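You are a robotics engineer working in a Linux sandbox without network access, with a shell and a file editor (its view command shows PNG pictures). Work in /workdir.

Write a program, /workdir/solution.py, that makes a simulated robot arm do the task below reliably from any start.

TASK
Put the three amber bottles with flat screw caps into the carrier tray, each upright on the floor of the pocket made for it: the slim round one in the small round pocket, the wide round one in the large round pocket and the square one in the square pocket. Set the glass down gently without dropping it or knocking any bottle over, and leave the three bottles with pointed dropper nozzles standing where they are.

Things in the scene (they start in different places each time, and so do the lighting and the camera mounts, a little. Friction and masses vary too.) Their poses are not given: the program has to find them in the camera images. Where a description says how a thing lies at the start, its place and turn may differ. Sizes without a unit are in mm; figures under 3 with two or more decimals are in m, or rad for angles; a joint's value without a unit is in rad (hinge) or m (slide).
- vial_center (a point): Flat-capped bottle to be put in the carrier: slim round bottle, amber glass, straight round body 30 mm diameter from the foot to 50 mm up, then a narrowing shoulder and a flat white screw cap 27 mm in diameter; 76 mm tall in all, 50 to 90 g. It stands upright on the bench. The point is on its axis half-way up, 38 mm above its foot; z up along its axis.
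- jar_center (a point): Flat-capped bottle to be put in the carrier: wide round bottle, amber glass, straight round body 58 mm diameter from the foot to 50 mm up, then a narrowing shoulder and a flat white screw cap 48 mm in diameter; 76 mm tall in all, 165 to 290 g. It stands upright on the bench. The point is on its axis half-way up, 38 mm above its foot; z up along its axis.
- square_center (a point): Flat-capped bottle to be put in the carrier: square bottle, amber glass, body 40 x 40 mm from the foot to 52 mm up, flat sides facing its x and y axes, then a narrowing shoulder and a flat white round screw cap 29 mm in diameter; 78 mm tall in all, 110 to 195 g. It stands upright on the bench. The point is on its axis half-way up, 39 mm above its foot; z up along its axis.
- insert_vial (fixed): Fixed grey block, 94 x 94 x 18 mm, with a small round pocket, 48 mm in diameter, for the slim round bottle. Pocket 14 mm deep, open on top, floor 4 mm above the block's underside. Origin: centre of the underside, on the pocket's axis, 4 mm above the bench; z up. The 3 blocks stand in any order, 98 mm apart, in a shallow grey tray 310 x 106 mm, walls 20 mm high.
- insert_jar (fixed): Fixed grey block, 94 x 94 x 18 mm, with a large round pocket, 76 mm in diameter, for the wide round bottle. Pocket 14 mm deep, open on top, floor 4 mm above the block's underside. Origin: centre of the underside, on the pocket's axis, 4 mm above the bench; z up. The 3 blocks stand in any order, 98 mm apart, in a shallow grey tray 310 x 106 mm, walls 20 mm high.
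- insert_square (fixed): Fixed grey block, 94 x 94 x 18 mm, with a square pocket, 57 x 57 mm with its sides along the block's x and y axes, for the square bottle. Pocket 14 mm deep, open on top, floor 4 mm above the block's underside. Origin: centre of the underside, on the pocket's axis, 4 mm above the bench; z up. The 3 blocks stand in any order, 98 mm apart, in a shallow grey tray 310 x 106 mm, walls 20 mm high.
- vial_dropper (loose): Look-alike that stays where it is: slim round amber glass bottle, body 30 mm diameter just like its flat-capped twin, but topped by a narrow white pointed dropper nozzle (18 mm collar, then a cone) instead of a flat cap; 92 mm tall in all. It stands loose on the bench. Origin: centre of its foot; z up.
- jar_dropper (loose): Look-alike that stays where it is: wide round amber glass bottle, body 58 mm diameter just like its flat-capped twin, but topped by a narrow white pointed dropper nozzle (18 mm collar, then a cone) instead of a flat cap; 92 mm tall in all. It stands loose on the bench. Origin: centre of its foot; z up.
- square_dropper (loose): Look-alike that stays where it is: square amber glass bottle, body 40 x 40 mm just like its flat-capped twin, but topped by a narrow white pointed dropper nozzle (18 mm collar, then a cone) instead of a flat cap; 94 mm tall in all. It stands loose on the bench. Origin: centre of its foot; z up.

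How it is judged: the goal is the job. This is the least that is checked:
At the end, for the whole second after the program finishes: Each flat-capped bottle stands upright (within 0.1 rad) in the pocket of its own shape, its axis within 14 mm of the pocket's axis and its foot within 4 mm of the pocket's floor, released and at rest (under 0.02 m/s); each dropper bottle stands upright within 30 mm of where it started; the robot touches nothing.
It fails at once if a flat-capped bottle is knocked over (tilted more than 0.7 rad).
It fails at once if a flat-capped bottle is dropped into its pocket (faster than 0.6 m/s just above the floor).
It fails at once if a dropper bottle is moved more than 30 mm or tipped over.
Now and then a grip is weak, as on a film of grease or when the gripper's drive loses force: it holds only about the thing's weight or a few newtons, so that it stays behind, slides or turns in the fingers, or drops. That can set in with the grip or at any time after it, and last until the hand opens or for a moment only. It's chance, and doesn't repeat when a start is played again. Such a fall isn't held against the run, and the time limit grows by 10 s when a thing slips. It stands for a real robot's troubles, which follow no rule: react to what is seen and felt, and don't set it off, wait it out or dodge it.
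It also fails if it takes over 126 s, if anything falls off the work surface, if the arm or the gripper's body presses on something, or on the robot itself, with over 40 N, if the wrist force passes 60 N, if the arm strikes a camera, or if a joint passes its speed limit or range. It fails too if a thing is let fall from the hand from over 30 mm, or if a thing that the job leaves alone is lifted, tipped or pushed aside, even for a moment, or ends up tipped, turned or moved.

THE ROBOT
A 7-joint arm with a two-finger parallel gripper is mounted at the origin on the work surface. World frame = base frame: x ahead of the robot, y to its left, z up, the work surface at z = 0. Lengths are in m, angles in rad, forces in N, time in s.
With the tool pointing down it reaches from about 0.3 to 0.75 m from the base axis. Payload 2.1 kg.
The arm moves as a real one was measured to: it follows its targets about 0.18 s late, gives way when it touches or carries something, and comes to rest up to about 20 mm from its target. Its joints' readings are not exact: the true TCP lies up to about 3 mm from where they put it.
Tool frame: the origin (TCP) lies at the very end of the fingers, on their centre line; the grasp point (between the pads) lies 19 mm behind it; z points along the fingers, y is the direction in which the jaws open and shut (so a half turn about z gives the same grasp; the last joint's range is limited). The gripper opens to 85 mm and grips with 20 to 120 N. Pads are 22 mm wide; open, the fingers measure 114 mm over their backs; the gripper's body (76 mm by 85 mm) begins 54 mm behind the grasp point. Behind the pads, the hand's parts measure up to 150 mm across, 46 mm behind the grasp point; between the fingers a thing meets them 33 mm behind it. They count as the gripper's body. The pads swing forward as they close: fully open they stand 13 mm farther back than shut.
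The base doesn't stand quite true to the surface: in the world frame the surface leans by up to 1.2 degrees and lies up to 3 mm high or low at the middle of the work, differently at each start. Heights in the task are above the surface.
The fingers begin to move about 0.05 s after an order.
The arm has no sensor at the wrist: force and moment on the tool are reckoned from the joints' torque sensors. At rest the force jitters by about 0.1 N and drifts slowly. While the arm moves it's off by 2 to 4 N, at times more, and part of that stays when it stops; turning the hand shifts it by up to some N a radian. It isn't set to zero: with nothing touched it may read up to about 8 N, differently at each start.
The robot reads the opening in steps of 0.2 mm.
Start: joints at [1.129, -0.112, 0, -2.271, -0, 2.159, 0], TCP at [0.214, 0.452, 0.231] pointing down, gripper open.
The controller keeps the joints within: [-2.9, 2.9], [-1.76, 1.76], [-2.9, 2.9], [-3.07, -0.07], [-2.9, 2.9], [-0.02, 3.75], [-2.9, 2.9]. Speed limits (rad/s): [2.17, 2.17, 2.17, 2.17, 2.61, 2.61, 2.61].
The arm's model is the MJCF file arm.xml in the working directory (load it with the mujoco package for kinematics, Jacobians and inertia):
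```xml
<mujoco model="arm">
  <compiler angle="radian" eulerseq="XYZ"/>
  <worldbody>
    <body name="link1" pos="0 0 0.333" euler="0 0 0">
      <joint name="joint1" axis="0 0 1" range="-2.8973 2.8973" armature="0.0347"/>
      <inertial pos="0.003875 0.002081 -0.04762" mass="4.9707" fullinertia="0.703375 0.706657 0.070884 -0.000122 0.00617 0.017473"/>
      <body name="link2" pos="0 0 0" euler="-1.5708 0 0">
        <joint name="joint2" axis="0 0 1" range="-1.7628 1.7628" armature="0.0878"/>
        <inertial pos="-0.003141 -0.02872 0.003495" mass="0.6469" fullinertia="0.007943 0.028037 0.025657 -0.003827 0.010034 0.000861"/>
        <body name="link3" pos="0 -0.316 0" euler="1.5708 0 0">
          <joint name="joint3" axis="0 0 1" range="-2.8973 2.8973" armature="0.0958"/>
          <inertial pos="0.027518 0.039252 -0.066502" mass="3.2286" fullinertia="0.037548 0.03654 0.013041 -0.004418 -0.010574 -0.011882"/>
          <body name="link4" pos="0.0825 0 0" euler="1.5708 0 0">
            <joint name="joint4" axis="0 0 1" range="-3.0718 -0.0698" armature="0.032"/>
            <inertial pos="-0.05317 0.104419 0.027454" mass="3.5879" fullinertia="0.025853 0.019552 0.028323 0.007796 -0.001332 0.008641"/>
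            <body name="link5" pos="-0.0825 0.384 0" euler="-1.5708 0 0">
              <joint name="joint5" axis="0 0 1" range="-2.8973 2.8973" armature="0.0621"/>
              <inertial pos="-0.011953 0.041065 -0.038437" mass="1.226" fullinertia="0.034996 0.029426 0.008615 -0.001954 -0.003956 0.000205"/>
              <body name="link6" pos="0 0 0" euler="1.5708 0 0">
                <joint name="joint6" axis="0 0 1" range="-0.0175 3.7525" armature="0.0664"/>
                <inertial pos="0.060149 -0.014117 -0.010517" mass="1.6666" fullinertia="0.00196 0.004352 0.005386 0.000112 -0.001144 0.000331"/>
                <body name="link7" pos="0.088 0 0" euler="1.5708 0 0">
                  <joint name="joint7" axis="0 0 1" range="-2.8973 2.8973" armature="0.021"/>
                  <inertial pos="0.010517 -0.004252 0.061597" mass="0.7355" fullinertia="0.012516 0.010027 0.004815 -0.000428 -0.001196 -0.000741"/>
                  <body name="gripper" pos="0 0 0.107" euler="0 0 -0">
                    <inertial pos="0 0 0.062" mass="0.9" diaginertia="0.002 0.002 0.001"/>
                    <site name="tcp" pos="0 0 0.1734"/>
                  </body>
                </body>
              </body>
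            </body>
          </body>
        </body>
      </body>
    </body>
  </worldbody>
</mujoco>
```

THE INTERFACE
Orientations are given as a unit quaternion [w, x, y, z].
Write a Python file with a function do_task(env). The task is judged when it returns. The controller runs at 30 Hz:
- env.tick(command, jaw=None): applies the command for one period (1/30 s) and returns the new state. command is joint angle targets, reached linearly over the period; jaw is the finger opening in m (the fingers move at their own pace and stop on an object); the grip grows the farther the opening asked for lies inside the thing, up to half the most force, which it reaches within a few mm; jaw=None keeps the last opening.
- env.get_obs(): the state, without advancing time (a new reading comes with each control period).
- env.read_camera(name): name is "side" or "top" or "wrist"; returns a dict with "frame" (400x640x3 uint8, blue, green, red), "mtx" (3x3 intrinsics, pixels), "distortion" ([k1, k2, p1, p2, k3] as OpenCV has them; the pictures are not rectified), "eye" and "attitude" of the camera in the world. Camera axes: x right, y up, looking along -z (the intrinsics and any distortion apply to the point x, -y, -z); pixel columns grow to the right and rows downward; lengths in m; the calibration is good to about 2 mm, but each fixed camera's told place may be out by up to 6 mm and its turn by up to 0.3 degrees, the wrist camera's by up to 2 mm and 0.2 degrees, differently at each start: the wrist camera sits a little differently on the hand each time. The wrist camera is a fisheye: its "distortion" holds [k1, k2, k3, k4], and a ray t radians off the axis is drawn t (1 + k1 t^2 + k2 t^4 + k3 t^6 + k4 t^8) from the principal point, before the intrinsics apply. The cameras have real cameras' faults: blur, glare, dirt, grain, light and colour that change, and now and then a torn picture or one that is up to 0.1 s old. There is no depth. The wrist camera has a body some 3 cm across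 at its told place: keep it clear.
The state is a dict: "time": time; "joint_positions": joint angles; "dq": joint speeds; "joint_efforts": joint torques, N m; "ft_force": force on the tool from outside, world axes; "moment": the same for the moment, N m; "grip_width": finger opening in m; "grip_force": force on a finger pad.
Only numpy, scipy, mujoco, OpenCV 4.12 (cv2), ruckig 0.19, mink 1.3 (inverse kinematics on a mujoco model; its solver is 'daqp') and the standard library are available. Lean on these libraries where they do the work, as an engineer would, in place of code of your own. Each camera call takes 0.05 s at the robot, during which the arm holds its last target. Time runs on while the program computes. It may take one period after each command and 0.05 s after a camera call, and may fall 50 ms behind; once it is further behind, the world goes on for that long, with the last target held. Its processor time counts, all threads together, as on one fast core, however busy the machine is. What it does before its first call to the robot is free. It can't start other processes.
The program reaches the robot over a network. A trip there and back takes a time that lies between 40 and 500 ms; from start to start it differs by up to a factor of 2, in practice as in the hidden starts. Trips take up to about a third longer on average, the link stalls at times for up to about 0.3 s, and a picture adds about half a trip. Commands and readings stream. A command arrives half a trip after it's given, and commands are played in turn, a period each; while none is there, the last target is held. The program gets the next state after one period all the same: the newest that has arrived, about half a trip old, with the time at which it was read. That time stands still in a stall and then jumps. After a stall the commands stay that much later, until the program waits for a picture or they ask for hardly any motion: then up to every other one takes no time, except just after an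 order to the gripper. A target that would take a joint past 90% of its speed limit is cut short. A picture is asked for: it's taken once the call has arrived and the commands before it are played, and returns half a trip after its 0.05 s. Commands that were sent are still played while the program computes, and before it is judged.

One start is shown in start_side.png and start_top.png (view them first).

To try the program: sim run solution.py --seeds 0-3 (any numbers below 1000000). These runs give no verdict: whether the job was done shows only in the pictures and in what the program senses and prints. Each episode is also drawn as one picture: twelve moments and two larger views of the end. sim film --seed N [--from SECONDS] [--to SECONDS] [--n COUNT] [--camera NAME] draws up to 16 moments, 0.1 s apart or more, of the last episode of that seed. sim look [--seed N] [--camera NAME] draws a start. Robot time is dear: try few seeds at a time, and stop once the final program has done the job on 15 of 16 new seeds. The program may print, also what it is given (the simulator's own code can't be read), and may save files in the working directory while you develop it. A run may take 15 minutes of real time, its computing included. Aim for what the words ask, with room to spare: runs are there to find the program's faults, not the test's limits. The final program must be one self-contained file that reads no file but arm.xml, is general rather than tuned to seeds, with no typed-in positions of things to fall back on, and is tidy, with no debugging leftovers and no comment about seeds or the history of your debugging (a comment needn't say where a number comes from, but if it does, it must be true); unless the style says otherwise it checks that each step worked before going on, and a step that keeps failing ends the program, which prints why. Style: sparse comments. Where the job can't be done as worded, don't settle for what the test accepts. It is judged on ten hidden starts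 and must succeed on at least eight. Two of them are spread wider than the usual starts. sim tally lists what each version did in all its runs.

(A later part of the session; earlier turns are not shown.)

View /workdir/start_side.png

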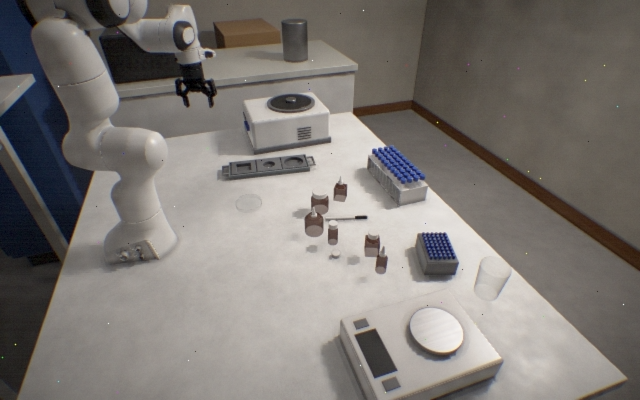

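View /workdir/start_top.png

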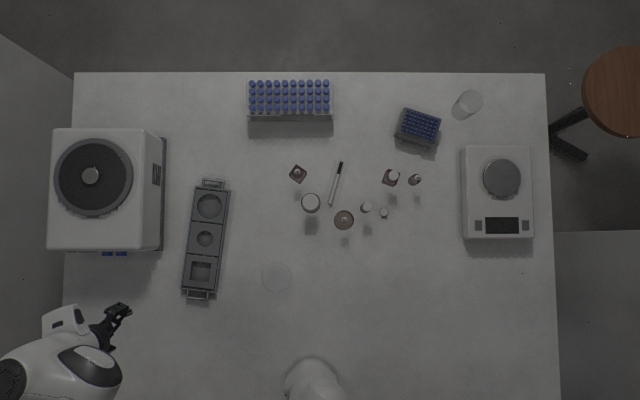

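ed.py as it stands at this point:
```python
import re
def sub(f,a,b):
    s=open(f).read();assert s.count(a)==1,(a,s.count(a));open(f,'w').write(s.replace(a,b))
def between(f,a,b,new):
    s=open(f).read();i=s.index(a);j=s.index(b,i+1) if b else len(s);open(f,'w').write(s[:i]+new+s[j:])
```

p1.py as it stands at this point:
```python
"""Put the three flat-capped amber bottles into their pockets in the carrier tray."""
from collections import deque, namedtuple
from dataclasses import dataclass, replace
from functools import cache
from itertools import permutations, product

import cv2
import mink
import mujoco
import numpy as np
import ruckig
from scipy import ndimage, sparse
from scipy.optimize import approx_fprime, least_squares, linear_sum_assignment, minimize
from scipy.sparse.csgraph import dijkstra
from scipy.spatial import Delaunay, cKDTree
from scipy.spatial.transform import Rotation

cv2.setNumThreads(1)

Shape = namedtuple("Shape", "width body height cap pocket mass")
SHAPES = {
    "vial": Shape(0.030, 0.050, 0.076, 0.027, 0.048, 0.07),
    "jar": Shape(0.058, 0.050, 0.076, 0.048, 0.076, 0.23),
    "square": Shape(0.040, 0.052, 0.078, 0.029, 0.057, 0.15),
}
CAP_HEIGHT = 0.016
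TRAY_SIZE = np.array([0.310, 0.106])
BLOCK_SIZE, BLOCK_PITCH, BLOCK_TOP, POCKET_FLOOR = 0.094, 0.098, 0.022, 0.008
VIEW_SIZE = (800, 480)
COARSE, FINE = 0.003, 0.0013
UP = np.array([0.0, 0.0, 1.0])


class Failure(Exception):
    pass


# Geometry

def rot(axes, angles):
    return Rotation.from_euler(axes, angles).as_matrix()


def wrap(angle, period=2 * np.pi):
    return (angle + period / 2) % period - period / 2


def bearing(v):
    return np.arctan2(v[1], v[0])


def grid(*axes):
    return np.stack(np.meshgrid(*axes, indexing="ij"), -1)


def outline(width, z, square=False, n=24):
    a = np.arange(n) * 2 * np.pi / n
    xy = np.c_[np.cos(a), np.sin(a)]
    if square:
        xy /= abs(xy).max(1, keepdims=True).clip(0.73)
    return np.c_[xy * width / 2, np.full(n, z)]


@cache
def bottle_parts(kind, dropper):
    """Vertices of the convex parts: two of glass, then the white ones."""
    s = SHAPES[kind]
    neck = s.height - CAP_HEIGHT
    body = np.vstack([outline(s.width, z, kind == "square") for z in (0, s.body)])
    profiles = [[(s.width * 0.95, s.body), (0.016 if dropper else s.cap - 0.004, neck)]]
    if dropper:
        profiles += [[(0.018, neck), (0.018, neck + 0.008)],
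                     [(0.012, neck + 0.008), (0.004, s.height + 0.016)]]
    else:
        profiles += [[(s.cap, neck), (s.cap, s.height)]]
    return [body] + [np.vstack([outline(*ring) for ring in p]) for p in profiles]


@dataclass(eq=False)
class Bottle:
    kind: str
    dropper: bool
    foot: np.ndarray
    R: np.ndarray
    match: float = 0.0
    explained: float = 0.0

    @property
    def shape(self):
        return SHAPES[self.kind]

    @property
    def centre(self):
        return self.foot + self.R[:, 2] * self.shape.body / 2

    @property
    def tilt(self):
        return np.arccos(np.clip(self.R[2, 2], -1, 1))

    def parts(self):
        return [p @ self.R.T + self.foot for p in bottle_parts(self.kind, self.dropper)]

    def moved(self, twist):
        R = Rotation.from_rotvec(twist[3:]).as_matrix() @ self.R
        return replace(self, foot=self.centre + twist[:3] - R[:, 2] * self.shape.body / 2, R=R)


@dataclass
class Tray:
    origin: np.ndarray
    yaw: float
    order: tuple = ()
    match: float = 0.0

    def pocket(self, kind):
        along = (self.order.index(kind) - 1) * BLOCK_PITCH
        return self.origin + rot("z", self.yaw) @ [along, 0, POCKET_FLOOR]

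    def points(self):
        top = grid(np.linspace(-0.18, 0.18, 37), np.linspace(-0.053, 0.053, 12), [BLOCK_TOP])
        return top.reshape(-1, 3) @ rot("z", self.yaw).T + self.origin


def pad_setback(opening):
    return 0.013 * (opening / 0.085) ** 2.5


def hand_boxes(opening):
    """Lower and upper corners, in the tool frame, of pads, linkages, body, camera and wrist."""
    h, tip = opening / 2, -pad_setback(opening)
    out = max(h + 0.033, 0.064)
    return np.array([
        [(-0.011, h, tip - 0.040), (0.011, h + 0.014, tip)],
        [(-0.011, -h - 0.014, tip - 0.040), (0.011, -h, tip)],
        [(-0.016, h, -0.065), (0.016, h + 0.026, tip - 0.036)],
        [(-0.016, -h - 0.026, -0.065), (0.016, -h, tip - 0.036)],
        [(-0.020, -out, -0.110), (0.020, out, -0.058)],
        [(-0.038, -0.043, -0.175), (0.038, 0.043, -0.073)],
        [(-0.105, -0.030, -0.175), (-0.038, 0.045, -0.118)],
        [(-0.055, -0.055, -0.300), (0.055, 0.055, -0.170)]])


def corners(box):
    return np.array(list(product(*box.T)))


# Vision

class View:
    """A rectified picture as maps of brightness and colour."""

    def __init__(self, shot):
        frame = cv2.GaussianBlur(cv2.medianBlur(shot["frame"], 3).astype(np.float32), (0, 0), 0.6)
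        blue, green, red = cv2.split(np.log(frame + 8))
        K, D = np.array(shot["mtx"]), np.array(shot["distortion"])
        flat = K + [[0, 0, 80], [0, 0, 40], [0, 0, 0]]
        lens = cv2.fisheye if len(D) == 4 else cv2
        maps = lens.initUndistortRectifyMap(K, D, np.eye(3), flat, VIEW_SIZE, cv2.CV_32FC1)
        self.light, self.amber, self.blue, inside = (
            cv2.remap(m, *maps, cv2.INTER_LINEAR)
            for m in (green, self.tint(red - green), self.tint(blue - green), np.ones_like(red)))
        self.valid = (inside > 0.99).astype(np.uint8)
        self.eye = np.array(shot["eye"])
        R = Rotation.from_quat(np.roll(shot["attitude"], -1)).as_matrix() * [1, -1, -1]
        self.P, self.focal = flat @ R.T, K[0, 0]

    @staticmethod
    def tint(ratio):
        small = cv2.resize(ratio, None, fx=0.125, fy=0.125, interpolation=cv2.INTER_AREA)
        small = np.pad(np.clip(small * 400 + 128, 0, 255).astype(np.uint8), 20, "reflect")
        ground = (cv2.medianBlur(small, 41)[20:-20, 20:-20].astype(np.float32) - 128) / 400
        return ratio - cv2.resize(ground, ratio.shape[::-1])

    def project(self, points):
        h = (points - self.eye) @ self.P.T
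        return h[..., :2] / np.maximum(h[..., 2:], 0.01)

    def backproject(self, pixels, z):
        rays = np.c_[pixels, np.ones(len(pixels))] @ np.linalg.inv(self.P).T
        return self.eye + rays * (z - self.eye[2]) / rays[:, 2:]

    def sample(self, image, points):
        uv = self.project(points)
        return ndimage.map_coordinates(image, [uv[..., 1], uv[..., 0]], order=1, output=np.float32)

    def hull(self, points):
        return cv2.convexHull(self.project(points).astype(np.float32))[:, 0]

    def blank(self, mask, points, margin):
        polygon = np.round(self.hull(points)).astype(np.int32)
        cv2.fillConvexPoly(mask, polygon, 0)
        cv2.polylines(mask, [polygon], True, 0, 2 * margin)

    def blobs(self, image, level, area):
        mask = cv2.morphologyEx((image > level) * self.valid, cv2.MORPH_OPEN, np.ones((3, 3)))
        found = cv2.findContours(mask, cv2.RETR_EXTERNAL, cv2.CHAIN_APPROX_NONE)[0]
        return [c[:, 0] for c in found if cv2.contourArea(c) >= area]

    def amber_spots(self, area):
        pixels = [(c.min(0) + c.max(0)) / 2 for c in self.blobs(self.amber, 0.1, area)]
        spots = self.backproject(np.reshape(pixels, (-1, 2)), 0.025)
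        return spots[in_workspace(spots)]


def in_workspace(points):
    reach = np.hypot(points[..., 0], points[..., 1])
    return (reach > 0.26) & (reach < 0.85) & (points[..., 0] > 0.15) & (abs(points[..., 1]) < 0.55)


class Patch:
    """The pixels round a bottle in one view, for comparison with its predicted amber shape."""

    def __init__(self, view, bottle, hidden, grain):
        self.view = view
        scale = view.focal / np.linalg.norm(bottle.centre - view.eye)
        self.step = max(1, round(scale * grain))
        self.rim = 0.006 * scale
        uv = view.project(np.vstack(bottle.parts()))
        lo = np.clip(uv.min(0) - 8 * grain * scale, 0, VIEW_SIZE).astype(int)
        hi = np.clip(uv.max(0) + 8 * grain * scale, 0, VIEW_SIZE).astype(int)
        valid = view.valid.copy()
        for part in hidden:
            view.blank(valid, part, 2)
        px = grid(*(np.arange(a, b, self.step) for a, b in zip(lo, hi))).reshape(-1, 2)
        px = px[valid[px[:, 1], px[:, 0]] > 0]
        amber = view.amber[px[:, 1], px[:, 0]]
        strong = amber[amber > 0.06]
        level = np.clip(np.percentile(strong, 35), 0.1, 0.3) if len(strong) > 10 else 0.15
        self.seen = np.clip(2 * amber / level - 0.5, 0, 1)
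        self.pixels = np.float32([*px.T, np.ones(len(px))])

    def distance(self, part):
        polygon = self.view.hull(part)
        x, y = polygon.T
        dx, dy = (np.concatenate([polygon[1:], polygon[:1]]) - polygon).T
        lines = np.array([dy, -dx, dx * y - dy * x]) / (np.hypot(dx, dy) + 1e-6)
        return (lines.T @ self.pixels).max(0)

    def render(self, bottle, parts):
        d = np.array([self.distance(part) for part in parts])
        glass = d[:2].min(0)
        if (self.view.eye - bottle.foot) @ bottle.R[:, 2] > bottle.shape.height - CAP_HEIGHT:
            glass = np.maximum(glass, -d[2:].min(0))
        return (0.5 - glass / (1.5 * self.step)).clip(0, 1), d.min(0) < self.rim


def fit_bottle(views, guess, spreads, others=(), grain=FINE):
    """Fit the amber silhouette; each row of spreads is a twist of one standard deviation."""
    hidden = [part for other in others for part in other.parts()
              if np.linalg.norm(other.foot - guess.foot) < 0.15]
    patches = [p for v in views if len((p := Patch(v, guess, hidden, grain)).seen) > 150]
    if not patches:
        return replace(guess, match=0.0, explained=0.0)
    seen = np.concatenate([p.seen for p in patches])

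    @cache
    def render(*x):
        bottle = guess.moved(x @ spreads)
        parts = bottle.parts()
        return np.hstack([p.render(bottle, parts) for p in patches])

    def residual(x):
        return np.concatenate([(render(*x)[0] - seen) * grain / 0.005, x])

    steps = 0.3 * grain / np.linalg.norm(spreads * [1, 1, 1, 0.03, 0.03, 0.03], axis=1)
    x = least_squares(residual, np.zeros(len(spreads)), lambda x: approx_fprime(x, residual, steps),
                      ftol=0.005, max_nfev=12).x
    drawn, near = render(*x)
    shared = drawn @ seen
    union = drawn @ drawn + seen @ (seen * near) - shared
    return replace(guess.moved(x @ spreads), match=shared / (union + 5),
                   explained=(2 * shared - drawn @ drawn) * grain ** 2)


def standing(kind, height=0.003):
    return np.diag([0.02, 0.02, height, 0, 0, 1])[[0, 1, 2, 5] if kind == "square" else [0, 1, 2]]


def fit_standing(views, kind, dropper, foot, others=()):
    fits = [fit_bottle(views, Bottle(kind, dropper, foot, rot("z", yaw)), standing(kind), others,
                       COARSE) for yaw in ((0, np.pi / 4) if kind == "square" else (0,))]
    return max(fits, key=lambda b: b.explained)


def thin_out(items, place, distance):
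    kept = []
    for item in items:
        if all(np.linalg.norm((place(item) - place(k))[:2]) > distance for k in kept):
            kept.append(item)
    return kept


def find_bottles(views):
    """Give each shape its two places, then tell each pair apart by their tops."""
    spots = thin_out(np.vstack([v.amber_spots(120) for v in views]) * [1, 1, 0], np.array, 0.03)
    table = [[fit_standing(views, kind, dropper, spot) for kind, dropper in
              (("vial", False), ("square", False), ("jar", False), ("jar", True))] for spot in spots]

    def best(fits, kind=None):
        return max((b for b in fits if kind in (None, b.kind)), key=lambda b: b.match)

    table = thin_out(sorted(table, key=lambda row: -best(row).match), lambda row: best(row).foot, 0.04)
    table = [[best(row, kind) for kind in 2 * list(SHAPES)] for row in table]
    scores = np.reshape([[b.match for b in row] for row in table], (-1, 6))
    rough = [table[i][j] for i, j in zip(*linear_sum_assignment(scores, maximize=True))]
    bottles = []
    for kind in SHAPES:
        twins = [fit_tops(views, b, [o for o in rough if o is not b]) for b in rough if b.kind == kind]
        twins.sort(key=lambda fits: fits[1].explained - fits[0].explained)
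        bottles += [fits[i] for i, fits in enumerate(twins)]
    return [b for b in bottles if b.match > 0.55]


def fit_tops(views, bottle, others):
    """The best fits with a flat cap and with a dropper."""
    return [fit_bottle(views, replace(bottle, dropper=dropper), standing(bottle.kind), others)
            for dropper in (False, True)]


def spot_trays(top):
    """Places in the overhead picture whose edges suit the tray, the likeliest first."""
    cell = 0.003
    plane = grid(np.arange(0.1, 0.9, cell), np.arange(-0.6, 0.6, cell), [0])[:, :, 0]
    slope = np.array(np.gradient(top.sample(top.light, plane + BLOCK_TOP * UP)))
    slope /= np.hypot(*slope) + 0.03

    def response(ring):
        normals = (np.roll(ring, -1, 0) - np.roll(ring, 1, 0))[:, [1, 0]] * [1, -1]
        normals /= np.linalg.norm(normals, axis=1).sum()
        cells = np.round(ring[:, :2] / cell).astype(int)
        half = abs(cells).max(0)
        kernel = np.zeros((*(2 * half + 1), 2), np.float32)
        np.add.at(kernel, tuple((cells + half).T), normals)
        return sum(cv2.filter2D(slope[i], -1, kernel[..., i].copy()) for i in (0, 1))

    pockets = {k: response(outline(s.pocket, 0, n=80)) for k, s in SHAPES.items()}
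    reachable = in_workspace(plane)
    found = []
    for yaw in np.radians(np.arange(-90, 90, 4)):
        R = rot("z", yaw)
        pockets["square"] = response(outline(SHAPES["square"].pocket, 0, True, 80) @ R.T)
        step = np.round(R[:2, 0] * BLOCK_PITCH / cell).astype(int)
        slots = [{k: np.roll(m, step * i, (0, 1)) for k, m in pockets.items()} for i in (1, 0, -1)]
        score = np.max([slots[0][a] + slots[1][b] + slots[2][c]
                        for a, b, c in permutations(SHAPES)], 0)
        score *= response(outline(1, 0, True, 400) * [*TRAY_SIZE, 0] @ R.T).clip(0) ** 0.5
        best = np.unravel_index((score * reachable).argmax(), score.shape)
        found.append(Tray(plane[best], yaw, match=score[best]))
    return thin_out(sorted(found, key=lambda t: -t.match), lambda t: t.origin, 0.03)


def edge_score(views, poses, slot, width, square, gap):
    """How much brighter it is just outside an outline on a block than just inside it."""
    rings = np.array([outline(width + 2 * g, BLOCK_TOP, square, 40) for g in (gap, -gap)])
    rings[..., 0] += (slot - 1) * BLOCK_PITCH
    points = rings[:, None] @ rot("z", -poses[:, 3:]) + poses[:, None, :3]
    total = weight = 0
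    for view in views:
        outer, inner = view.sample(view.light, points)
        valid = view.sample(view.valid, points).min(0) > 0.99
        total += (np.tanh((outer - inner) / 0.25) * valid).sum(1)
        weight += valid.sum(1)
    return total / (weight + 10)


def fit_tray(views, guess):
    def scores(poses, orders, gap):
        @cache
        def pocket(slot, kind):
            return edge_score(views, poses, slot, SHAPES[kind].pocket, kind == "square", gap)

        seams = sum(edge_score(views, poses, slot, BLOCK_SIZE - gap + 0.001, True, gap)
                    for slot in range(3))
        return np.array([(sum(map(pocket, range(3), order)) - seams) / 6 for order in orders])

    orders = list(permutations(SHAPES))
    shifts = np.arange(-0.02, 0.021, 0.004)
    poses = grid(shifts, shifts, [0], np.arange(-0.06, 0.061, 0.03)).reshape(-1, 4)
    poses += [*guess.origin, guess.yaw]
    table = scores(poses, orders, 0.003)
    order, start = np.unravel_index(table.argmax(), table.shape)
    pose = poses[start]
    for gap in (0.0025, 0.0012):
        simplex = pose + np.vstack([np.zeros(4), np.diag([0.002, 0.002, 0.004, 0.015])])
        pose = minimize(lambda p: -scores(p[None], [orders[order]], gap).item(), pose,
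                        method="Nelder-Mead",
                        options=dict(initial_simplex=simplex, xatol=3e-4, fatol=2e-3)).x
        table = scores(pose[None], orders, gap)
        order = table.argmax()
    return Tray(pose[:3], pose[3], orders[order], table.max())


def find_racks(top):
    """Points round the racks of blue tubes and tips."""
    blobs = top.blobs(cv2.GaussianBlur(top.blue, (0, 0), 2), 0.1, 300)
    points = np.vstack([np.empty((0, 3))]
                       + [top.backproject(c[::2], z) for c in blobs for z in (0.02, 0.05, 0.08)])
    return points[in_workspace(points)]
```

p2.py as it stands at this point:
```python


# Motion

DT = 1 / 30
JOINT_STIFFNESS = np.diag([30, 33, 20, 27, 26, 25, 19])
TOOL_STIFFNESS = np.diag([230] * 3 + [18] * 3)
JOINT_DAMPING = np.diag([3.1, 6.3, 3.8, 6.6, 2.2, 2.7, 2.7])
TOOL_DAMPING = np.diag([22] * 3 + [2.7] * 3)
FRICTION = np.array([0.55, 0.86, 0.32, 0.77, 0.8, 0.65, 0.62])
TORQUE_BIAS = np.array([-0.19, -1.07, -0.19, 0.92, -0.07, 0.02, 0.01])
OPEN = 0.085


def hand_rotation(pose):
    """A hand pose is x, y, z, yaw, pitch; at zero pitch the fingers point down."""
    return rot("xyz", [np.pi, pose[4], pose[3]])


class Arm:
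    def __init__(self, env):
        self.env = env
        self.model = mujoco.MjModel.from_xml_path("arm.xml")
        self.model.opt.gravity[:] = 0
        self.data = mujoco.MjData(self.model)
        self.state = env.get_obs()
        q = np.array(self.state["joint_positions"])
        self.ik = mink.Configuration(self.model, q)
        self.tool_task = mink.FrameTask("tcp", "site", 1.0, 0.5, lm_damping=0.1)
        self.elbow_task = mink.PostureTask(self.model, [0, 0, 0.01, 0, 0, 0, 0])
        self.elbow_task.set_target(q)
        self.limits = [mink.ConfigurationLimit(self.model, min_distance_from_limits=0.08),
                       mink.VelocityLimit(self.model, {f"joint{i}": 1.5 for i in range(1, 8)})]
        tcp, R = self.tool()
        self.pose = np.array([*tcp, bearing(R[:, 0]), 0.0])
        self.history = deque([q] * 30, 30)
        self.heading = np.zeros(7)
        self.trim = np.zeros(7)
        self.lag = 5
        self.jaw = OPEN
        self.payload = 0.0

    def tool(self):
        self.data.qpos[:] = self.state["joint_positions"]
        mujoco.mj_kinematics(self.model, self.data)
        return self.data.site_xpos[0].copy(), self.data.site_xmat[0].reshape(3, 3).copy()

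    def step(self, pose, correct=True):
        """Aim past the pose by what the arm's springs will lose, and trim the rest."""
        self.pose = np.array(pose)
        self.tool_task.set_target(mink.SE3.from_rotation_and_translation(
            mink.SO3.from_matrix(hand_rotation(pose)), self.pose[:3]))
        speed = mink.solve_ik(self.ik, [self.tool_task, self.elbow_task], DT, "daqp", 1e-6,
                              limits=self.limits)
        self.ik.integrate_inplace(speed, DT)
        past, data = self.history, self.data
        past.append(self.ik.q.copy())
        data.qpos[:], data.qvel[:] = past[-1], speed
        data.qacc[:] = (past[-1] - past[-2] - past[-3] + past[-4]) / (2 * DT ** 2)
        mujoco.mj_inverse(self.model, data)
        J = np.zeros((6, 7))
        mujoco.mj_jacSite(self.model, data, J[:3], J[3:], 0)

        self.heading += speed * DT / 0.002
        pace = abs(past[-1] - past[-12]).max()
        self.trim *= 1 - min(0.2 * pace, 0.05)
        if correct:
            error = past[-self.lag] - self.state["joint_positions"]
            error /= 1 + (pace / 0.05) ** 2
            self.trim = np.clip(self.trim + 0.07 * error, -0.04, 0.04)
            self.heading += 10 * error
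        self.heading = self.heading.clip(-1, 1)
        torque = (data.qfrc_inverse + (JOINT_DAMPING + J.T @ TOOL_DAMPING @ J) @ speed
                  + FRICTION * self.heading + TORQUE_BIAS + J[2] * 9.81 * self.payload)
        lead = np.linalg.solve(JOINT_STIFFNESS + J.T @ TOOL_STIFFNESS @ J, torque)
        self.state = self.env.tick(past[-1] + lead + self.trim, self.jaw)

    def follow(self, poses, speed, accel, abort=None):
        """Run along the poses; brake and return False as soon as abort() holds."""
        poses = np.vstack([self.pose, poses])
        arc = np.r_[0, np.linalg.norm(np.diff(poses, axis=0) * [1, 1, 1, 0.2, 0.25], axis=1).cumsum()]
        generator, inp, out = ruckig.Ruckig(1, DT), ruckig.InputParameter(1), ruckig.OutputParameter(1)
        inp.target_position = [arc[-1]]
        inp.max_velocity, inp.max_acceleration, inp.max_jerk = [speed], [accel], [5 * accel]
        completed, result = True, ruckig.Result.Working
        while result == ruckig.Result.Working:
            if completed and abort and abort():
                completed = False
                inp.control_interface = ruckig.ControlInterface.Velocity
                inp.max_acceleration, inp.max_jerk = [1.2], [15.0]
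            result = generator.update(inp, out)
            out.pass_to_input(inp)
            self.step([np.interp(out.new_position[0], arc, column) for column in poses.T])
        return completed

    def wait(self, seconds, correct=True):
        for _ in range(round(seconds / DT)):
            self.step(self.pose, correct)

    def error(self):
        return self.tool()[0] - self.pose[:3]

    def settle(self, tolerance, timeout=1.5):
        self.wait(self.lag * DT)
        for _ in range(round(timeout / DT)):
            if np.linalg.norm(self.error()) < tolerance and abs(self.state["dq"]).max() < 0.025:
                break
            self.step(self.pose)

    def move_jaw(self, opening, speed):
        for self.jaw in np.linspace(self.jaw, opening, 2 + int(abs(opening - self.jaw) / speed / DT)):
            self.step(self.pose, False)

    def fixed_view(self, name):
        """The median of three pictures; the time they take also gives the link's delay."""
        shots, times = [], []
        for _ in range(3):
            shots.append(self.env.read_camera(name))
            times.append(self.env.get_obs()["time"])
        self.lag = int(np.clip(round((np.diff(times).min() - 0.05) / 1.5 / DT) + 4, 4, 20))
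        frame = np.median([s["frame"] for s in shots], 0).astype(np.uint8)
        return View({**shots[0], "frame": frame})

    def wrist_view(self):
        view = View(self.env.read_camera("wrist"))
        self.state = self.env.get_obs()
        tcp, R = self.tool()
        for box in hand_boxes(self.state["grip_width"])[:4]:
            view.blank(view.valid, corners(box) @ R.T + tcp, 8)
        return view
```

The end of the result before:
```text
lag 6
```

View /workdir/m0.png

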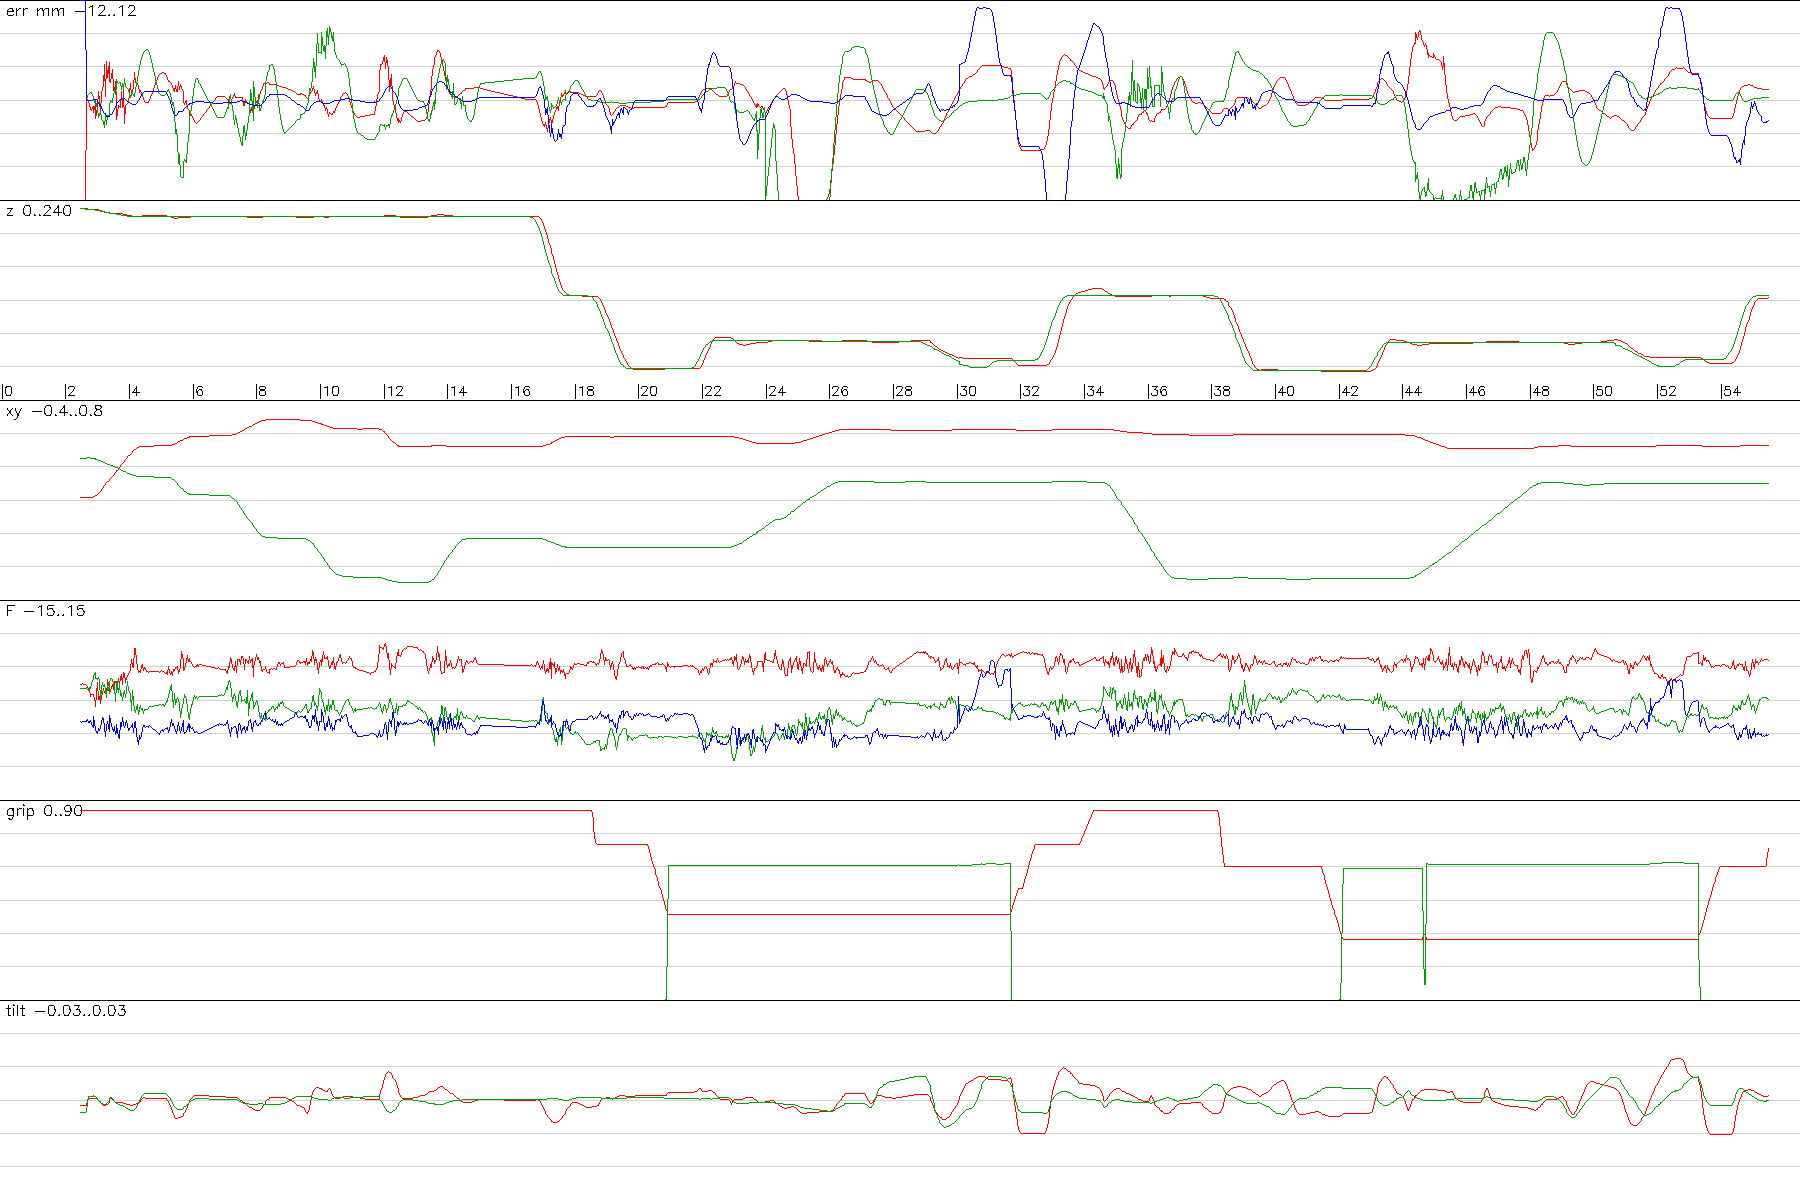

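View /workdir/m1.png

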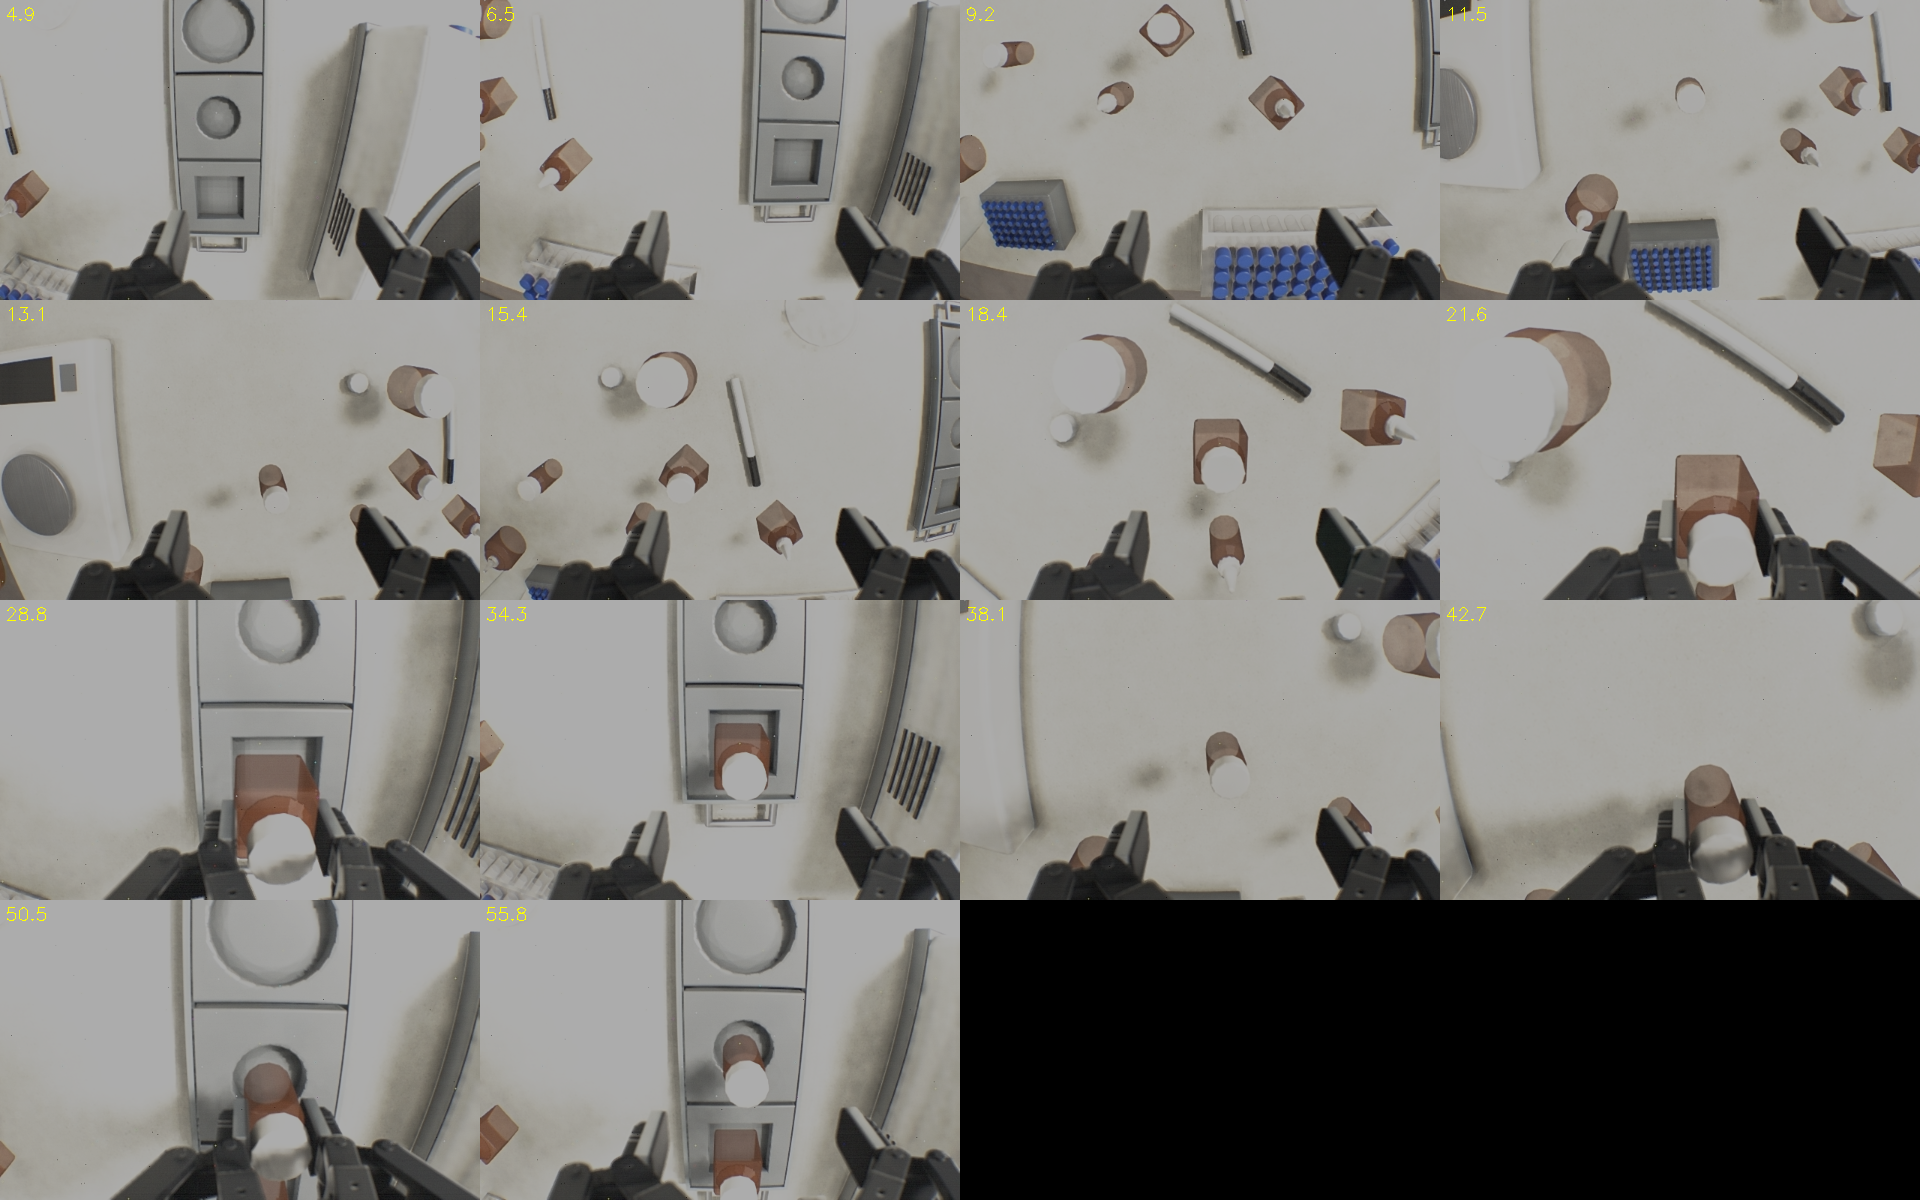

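```bash
cd /workdir; python - <<'E'
from ed import *
f='p1.py'
between(f,'def fit_standing','def thin_out','''def fit_standing(views, kind, dropper, spot, others=()):
    """Fit an upright bottle that is only known to be near the spot."""
    guess = Bottle(kind, dropper, spot, np.eye(3))
    patches = patches_of(views, guess, others, 1.5 * COARSE)
    shifts = np.linspace(-0.5, 0.5, 5) * guess.shape.width
    guess = min((guess.moved([x, y, 0, 0, 0, 0]) for x in shifts for y in shifts),
                key=lambda b: sum(((p.render(b)[0] - p.seen) ** 2).sum() for p in patches))
    fits = [fit_bottle(views, replace(guess, R=rot("z", yaw)), standing(kind), others, COARSE)
            for yaw in ((0, 0.52, 1.05) if kind == "square" else (0,))]
    return max(fits, key=lambda b: b.explained)


''')
sub(f,'''    def parts(self):''','''    @cached_property
    def parts(self):''')
sub(f,'import cache','import cache, cached_property')
between(f,'def fit_bottle','    if not patches','''def patches_of(views, bottle, others, grain):
    hidden = [part for other in others for part in other.parts
              if np.linalg.norm(other.foot - bottle.foot) < 0.15]
    patches = [Patch(view, bottle, hidden, grain) for view in views]
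    return [p for p in patches if len(p.seen) > 100]


def fit_bottle(views, guess, spreads, others=(), grain=FINE):
    """Fit the amber silhouette; each row of spreads is a twist of one standard deviation."""
    patches = patches_of(views, guess, others, grain)
''')
sub(f,'''        parts = bottle.parts()
''','')
sub(f,'p.render(bottle, parts)','p.render(bottle)')
sub(f,'def render(self, bottle, parts)','def render(self, bottle)')
sub(f,'for part in parts]','for part in bottle.parts]')
sub(f,'bottle.parts()','bottle.parts')
sub(f,'''R=R)


@dataclass
''','''R=R)

    def relative_to(self, origin, R):
        return replace(self, foot=(self.foot - origin) @ R, R=R.T @ self.R)

    def carried_by(self, origin, R):
        return replace(self, foot=origin + R @ self.foot, R=R @ self.R)


@dataclass
''')
between(f,'    rough = [table','def fit_tops','''    rough = [table[i][j] for i, j in zip(*linear_sum_assignment(scores, maximize=True))
             if scores[i, j] > 0.6]
    bottles = []
    for kind in SHAPES:
        twins = [fit_tops(views, b, [o for o in rough if o is not b])
                 for b in rough if b.kind == kind]
        if len(twins) == 2:
            twins.sort(key=lambda fits: fits[1].explained - fits[0].explained)
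            bottles += [twins[0][0], twins[1][1]]
        else:
            bottles += [max(fits, key=lambda b: b.explained) for fits in twins]
    return bottles


''')
between(f,'def fit_tray','def find_racks','''def tray_scores(views, poses, orders, gap):
    @cache
    def pocket(slot, kind):
        return edge_score(views, poses, slot, SHAPES[kind].pocket, kind == "square", gap)

    seams = sum(edge_score(views, poses, slot, BLOCK_SIZE - gap + 0.001, True, gap)
                for slot in range(3))
    return np.array([(sum(map(pocket, range(3), order)) - seams) / 6 for order in orders])


def refine_tray(views, tray, height_spread):
    def cost(pose, gap):
        return (0.01 * ((pose[2] - tray.origin[2]) / height_spread) ** 2
                - tray_scores(views, pose[None], [tray.order], gap).item())

    pose = np.r_[tray.origin, tray.yaw]
    for gap in (0.0025, 0.0012):
        simplex = pose + np.vstack([np.zeros(4), np.diag([0.002, 0.002, 0.003, 0.015])])
        result = minimize(cost, pose, (gap,), "Nelder-Mead",
                          options=dict(initial_simplex=simplex, xatol=3e-4, fatol=2e-3))
        pose = result.x
    return Tray(pose[:3], pose[3], tray.order, -result.fun)


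def fit_tray(views, guess):
    orders = list(permutations(SHAPES))
    shifts = np.arange(-0.024, 0.025, 0.004)
    poses = grid(shifts, shifts, [0], np.arange(-0.06, 0.061, 0.03)).reshape(-1, 4)
    poses += [*guess.origin, guess.yaw]
    table = tray_scores(views, poses, orders, 0.003)
    order, best = np.unravel_index(table.argmax(), table.shape)
    return refine_tray(views, Tray(poses[best, :3], poses[best, 3], orders[order]), 0.01)


def find_litter(views, bench):
    """Points of the bench that are not seen to be bare."""
    plane = grid(np.arange(0.2, 0.8, 0.002), np.arange(-0.6, 0.6, 0.002), [1])[:, :, 0]
    plane[..., 2] = plane @ bench + 0.005
    seen = marked = 0
    for view in views:
        light = view.sample(cv2.GaussianBlur(view.light, (0, 0), 1)
                            - cv2.GaussianBlur(view.light, (0, 0), 2.5), plane)
        valid = view.sample(cv2.erode(view.valid, np.ones((17, 17))), plane) > 0.99
        if valid.any():
            level = max(0.008, 7 * np.median(abs(light[valid])))
            marked += ndimage.maximum_filter((abs(light) > level) & valid, 5) & valid
            seen += valid
    return plane[2 * marked >= seen][:, :2]


''')
between(f,'    def amber_spots','def in_workspace','''    def amber_spots(self, area):
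        """Rough places of amber things on the bench, the most vivid first."""
        boxes = [cv2.boundingRect(c) for c in self.blobs(self.amber, 0.1, area)]
        boxes.sort(key=lambda b: -self.amber[b[1]:b[1] + b[3], b[0]:b[0] + b[2]].max())
        pixels = [(x + w / 2, y + h / 2) for x, y, w, h in boxes]
        spots = self.backproject(np.reshape(pixels, (-1, 2)), 0.025) * [1, 1, 0]
        return spots[in_workspace(spots)]


''')
sub(f,'for v in views]) * [1, 1, 0], np','for v in views]), np')
sub(f,'''        R = Rotation.from_quat(np.roll(shot["attitude"], -1)).as_matrix() * [1, -1, -1]
        self.P, self.focal = flat @ R.T''','''        self.R = Rotation.from_quat(np.roll(shot["attitude"], -1)).as_matrix() * [1, -1, -1]
        self.P, self.focal = flat @ self.R.T''')
f='p2.py'
between(f,'        if correct:','        self.heading = self.heading.clip','''        if correct:
            # The link's delay varies, so compare with the nearest of the recent targets.
            errors = np.array(past)[-self.lag - 8:-self.lag + 1] - self.state["joint_positions"]
            error = errors[np.linalg.norm(errors, axis=1).argmin()] / (1 + (pace / 0.08) ** 2)
            self.trim = np.clip(self.trim + 0.035 * error, -0.04, 0.04)
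            self.heading += 2.5 * error
''')
sub(f,'/ DT) + 4, 4, 20)','/ DT) + 3, 4, 20)')
sub(f,'''        self.payload = 0.0
''','''        self.payload = 0.0
        view = View(env.read_camera("wrist"))
        self.mount = (tcp - view.eye) @ view.R, view.R.T @ R
''')
between(f,'    def wrist_view','','''    def tool_in(self, view):
        return view.eye + view.R @ self.mount[0], view.R @ self.mount[1]

    def wrist_view(self):
        view = View(self.env.read_camera("wrist"))
        self.state = self.env.get_obs()
        tcp, R = self.tool_in(view)
        for box in hand_boxes(self.state["grip_width"])[:4]:
            view.blank(view.valid, corners(box) @ R.T + tcp, 8)
        return view
''')
E
cat > t3.py <<'E'
from p1 import *
import pickle,glob,time,sys
np.set_printoptions(precision=4,suppress=True,linewidth=200)
M=mujoco.MjModel.from_xml_path('arm.xml');D=mujoco.MjData(M)
def fk(q):
    D.qpos[:]=q;mujoco.mj_kinematics(M,D);return D.site_xpos[0].copy(),D.site_xmat[0].reshape(3,3).copy()
ims=[]
for f in sys.argv[1:]:
  P,L=pickle.load(open(f,'rb'));P=[p for p in P if p['name']=='wrist' and p['eye'][0]>.2][:6];V=[View(p) for p in P]
  for v,p in zip(V,P):
    x,R=fk(p['q'] if 'q' in p else p['o']['joint_positions'])
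    for b in hand_boxes(.085)[:4]:v.blank(v.valid,corners(b)@R.T+x,8)
  t=time.process_time();B=find_bottles(V[2:]);print(f,time.process_time()-t)
  print([(b.kind,b.dropper,b.foot.round(3).tolist(),round(float(b.match),2)) for b in B])
  l=find_litter(V,np.zeros(3));im=np.zeros((302,602),np.uint8);im[tuple(np.round((l-[.2,-.6])/.002).astype(int).T)]=200;ims.append(im[::-1,::-1])
cv2.imwrite('m.png',np.vstack([np.hstack(ims[i:i+2]) for i in range(0,len(ims)-1,2)]))
E
OMP_NUM_THREADS=1 python t3.py data/[rs]_*
```

View /workdir/m.png

```text
data/r_433225.pkl 1.82681387
[('vial', False, [0.59, -0.274, 0.001], 0.92), ('vial', True, [0.651, -0.145, -0.0], 0.94), ('jar', False, [0.475, -0.102, 0.001], 0.94), ('jar', True, [0.722, -0.392, 0.002], 0.94), ('square', False, [0.583, -0.086, -0.001], 0.89), ('square', True, [0.659, 0.031, -0.003], 0.95)]
data/r_435423.pkl 1.4711852610000005
[('vial', False, [0.672, -0.06, -0.004], 0.94), ('vial', True, [0.602, -0.128, -0.003], 0.94), ('jar', False, [0.655, -0.292, -0.002], 0.95), ('jar', True, [0.501, -0.125, -0.002], 0.94), ('square', False, [0.425, -0.313, 0.002], 0.95), ('square', True, [0.457, 0.053, -0.004], 0.98)]
data/s_415594.pkl 2.57072316
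[('vial', False, [0.545, 0.119, -0.008], 0.88), ('vial', True, [0.479, -0.235, -0.003], 0.91), ('jar', False, [0.501, -0.099, -0.005], 0.93), ('jar', True, [0.589, -0.125, -0.005], 0.95), ('square', False, [0.492, 0.057, -0.006], 0.94), ('square', True, [0.593, -0.228, -0.001], 0.93)]
data/s_422449.pkl 2.3802260019999997
[('vial', False, [0.53, -0.237, -0.005], 0.92), ('vial', True, [0.584, -0.003, -0.004], 0.9), ('jar', False, [0.507, -0.003, -0.005], 0.81), ('jar', True, [0.42, -0.026, -0.006], 0.94), ('square', False, [0.558, -0.371, -0.002], 0.93), ('square', True, [0.437, -0.316, -0.004], 0.94)]
data/s_425705.pkl 3.0881758669999986
[('vial', False, [0.515, 0.062, -0.004], 0.94), ('vial', True, [0.632, -0.129, -0.005], 0.92), ('jar', False, [0.569, -0.184, -0.006], 0.95), ('jar', True, [0.461, -0.3, -0.005], 0.96), ('square', False, [0.592, -0.02, -0.003], 0.94), ('square', True, [0.566, -0.297, -0.003], 0.92)]
data/s_430694.pkl 1.8277311229999995
[('vial', False, [0.585, -0.251, -0.0], 0.96), ('vial', True, [0.599, -0.008, -0.002], 0.97), ('jar', False, [0.517, -0.108, -0.001], 0.96), ('jar', True, [0.48, 0.036, -0.003], 0.97), ('square', False, [0.649, -0.119, -0.001], 0.86), ('square', True, [0.452, -0.276, 0.006], 0.93)]
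data/s_433225.pkl 1.6628616330000003
[('vial', False, [0.59, -0.275, 0.001], 0.94), ('vial', True, [0.65, -0.145, 0.0], 0.96), ('jar', False, [0.473, -0.103, 0.001], 0.93), ('jar', True, [0.718, -0.387, 0.007], 0.93), ('square', False, [0.582, -0.087, 0.0], 0.95), ('square', True, [0.657, 0.03, 0.001], 0.95)]
data/s_435423.pkl 1.8627138020000018
[('vial', False, [0.672, -0.06, -0.005], 0.9), ('vial', True, [0.602, -0.129, -0.004], 0.95), ('jar', False, [0.655, -0.293, -0.001], 0.94), ('jar', True, [0.501, -0.126, -0.002], 0.96), ('square', False, [0.425, -0.312, 0.004], 0.95), ('square', True, [0.457, 0.053, -0.003], 0.95)]
```

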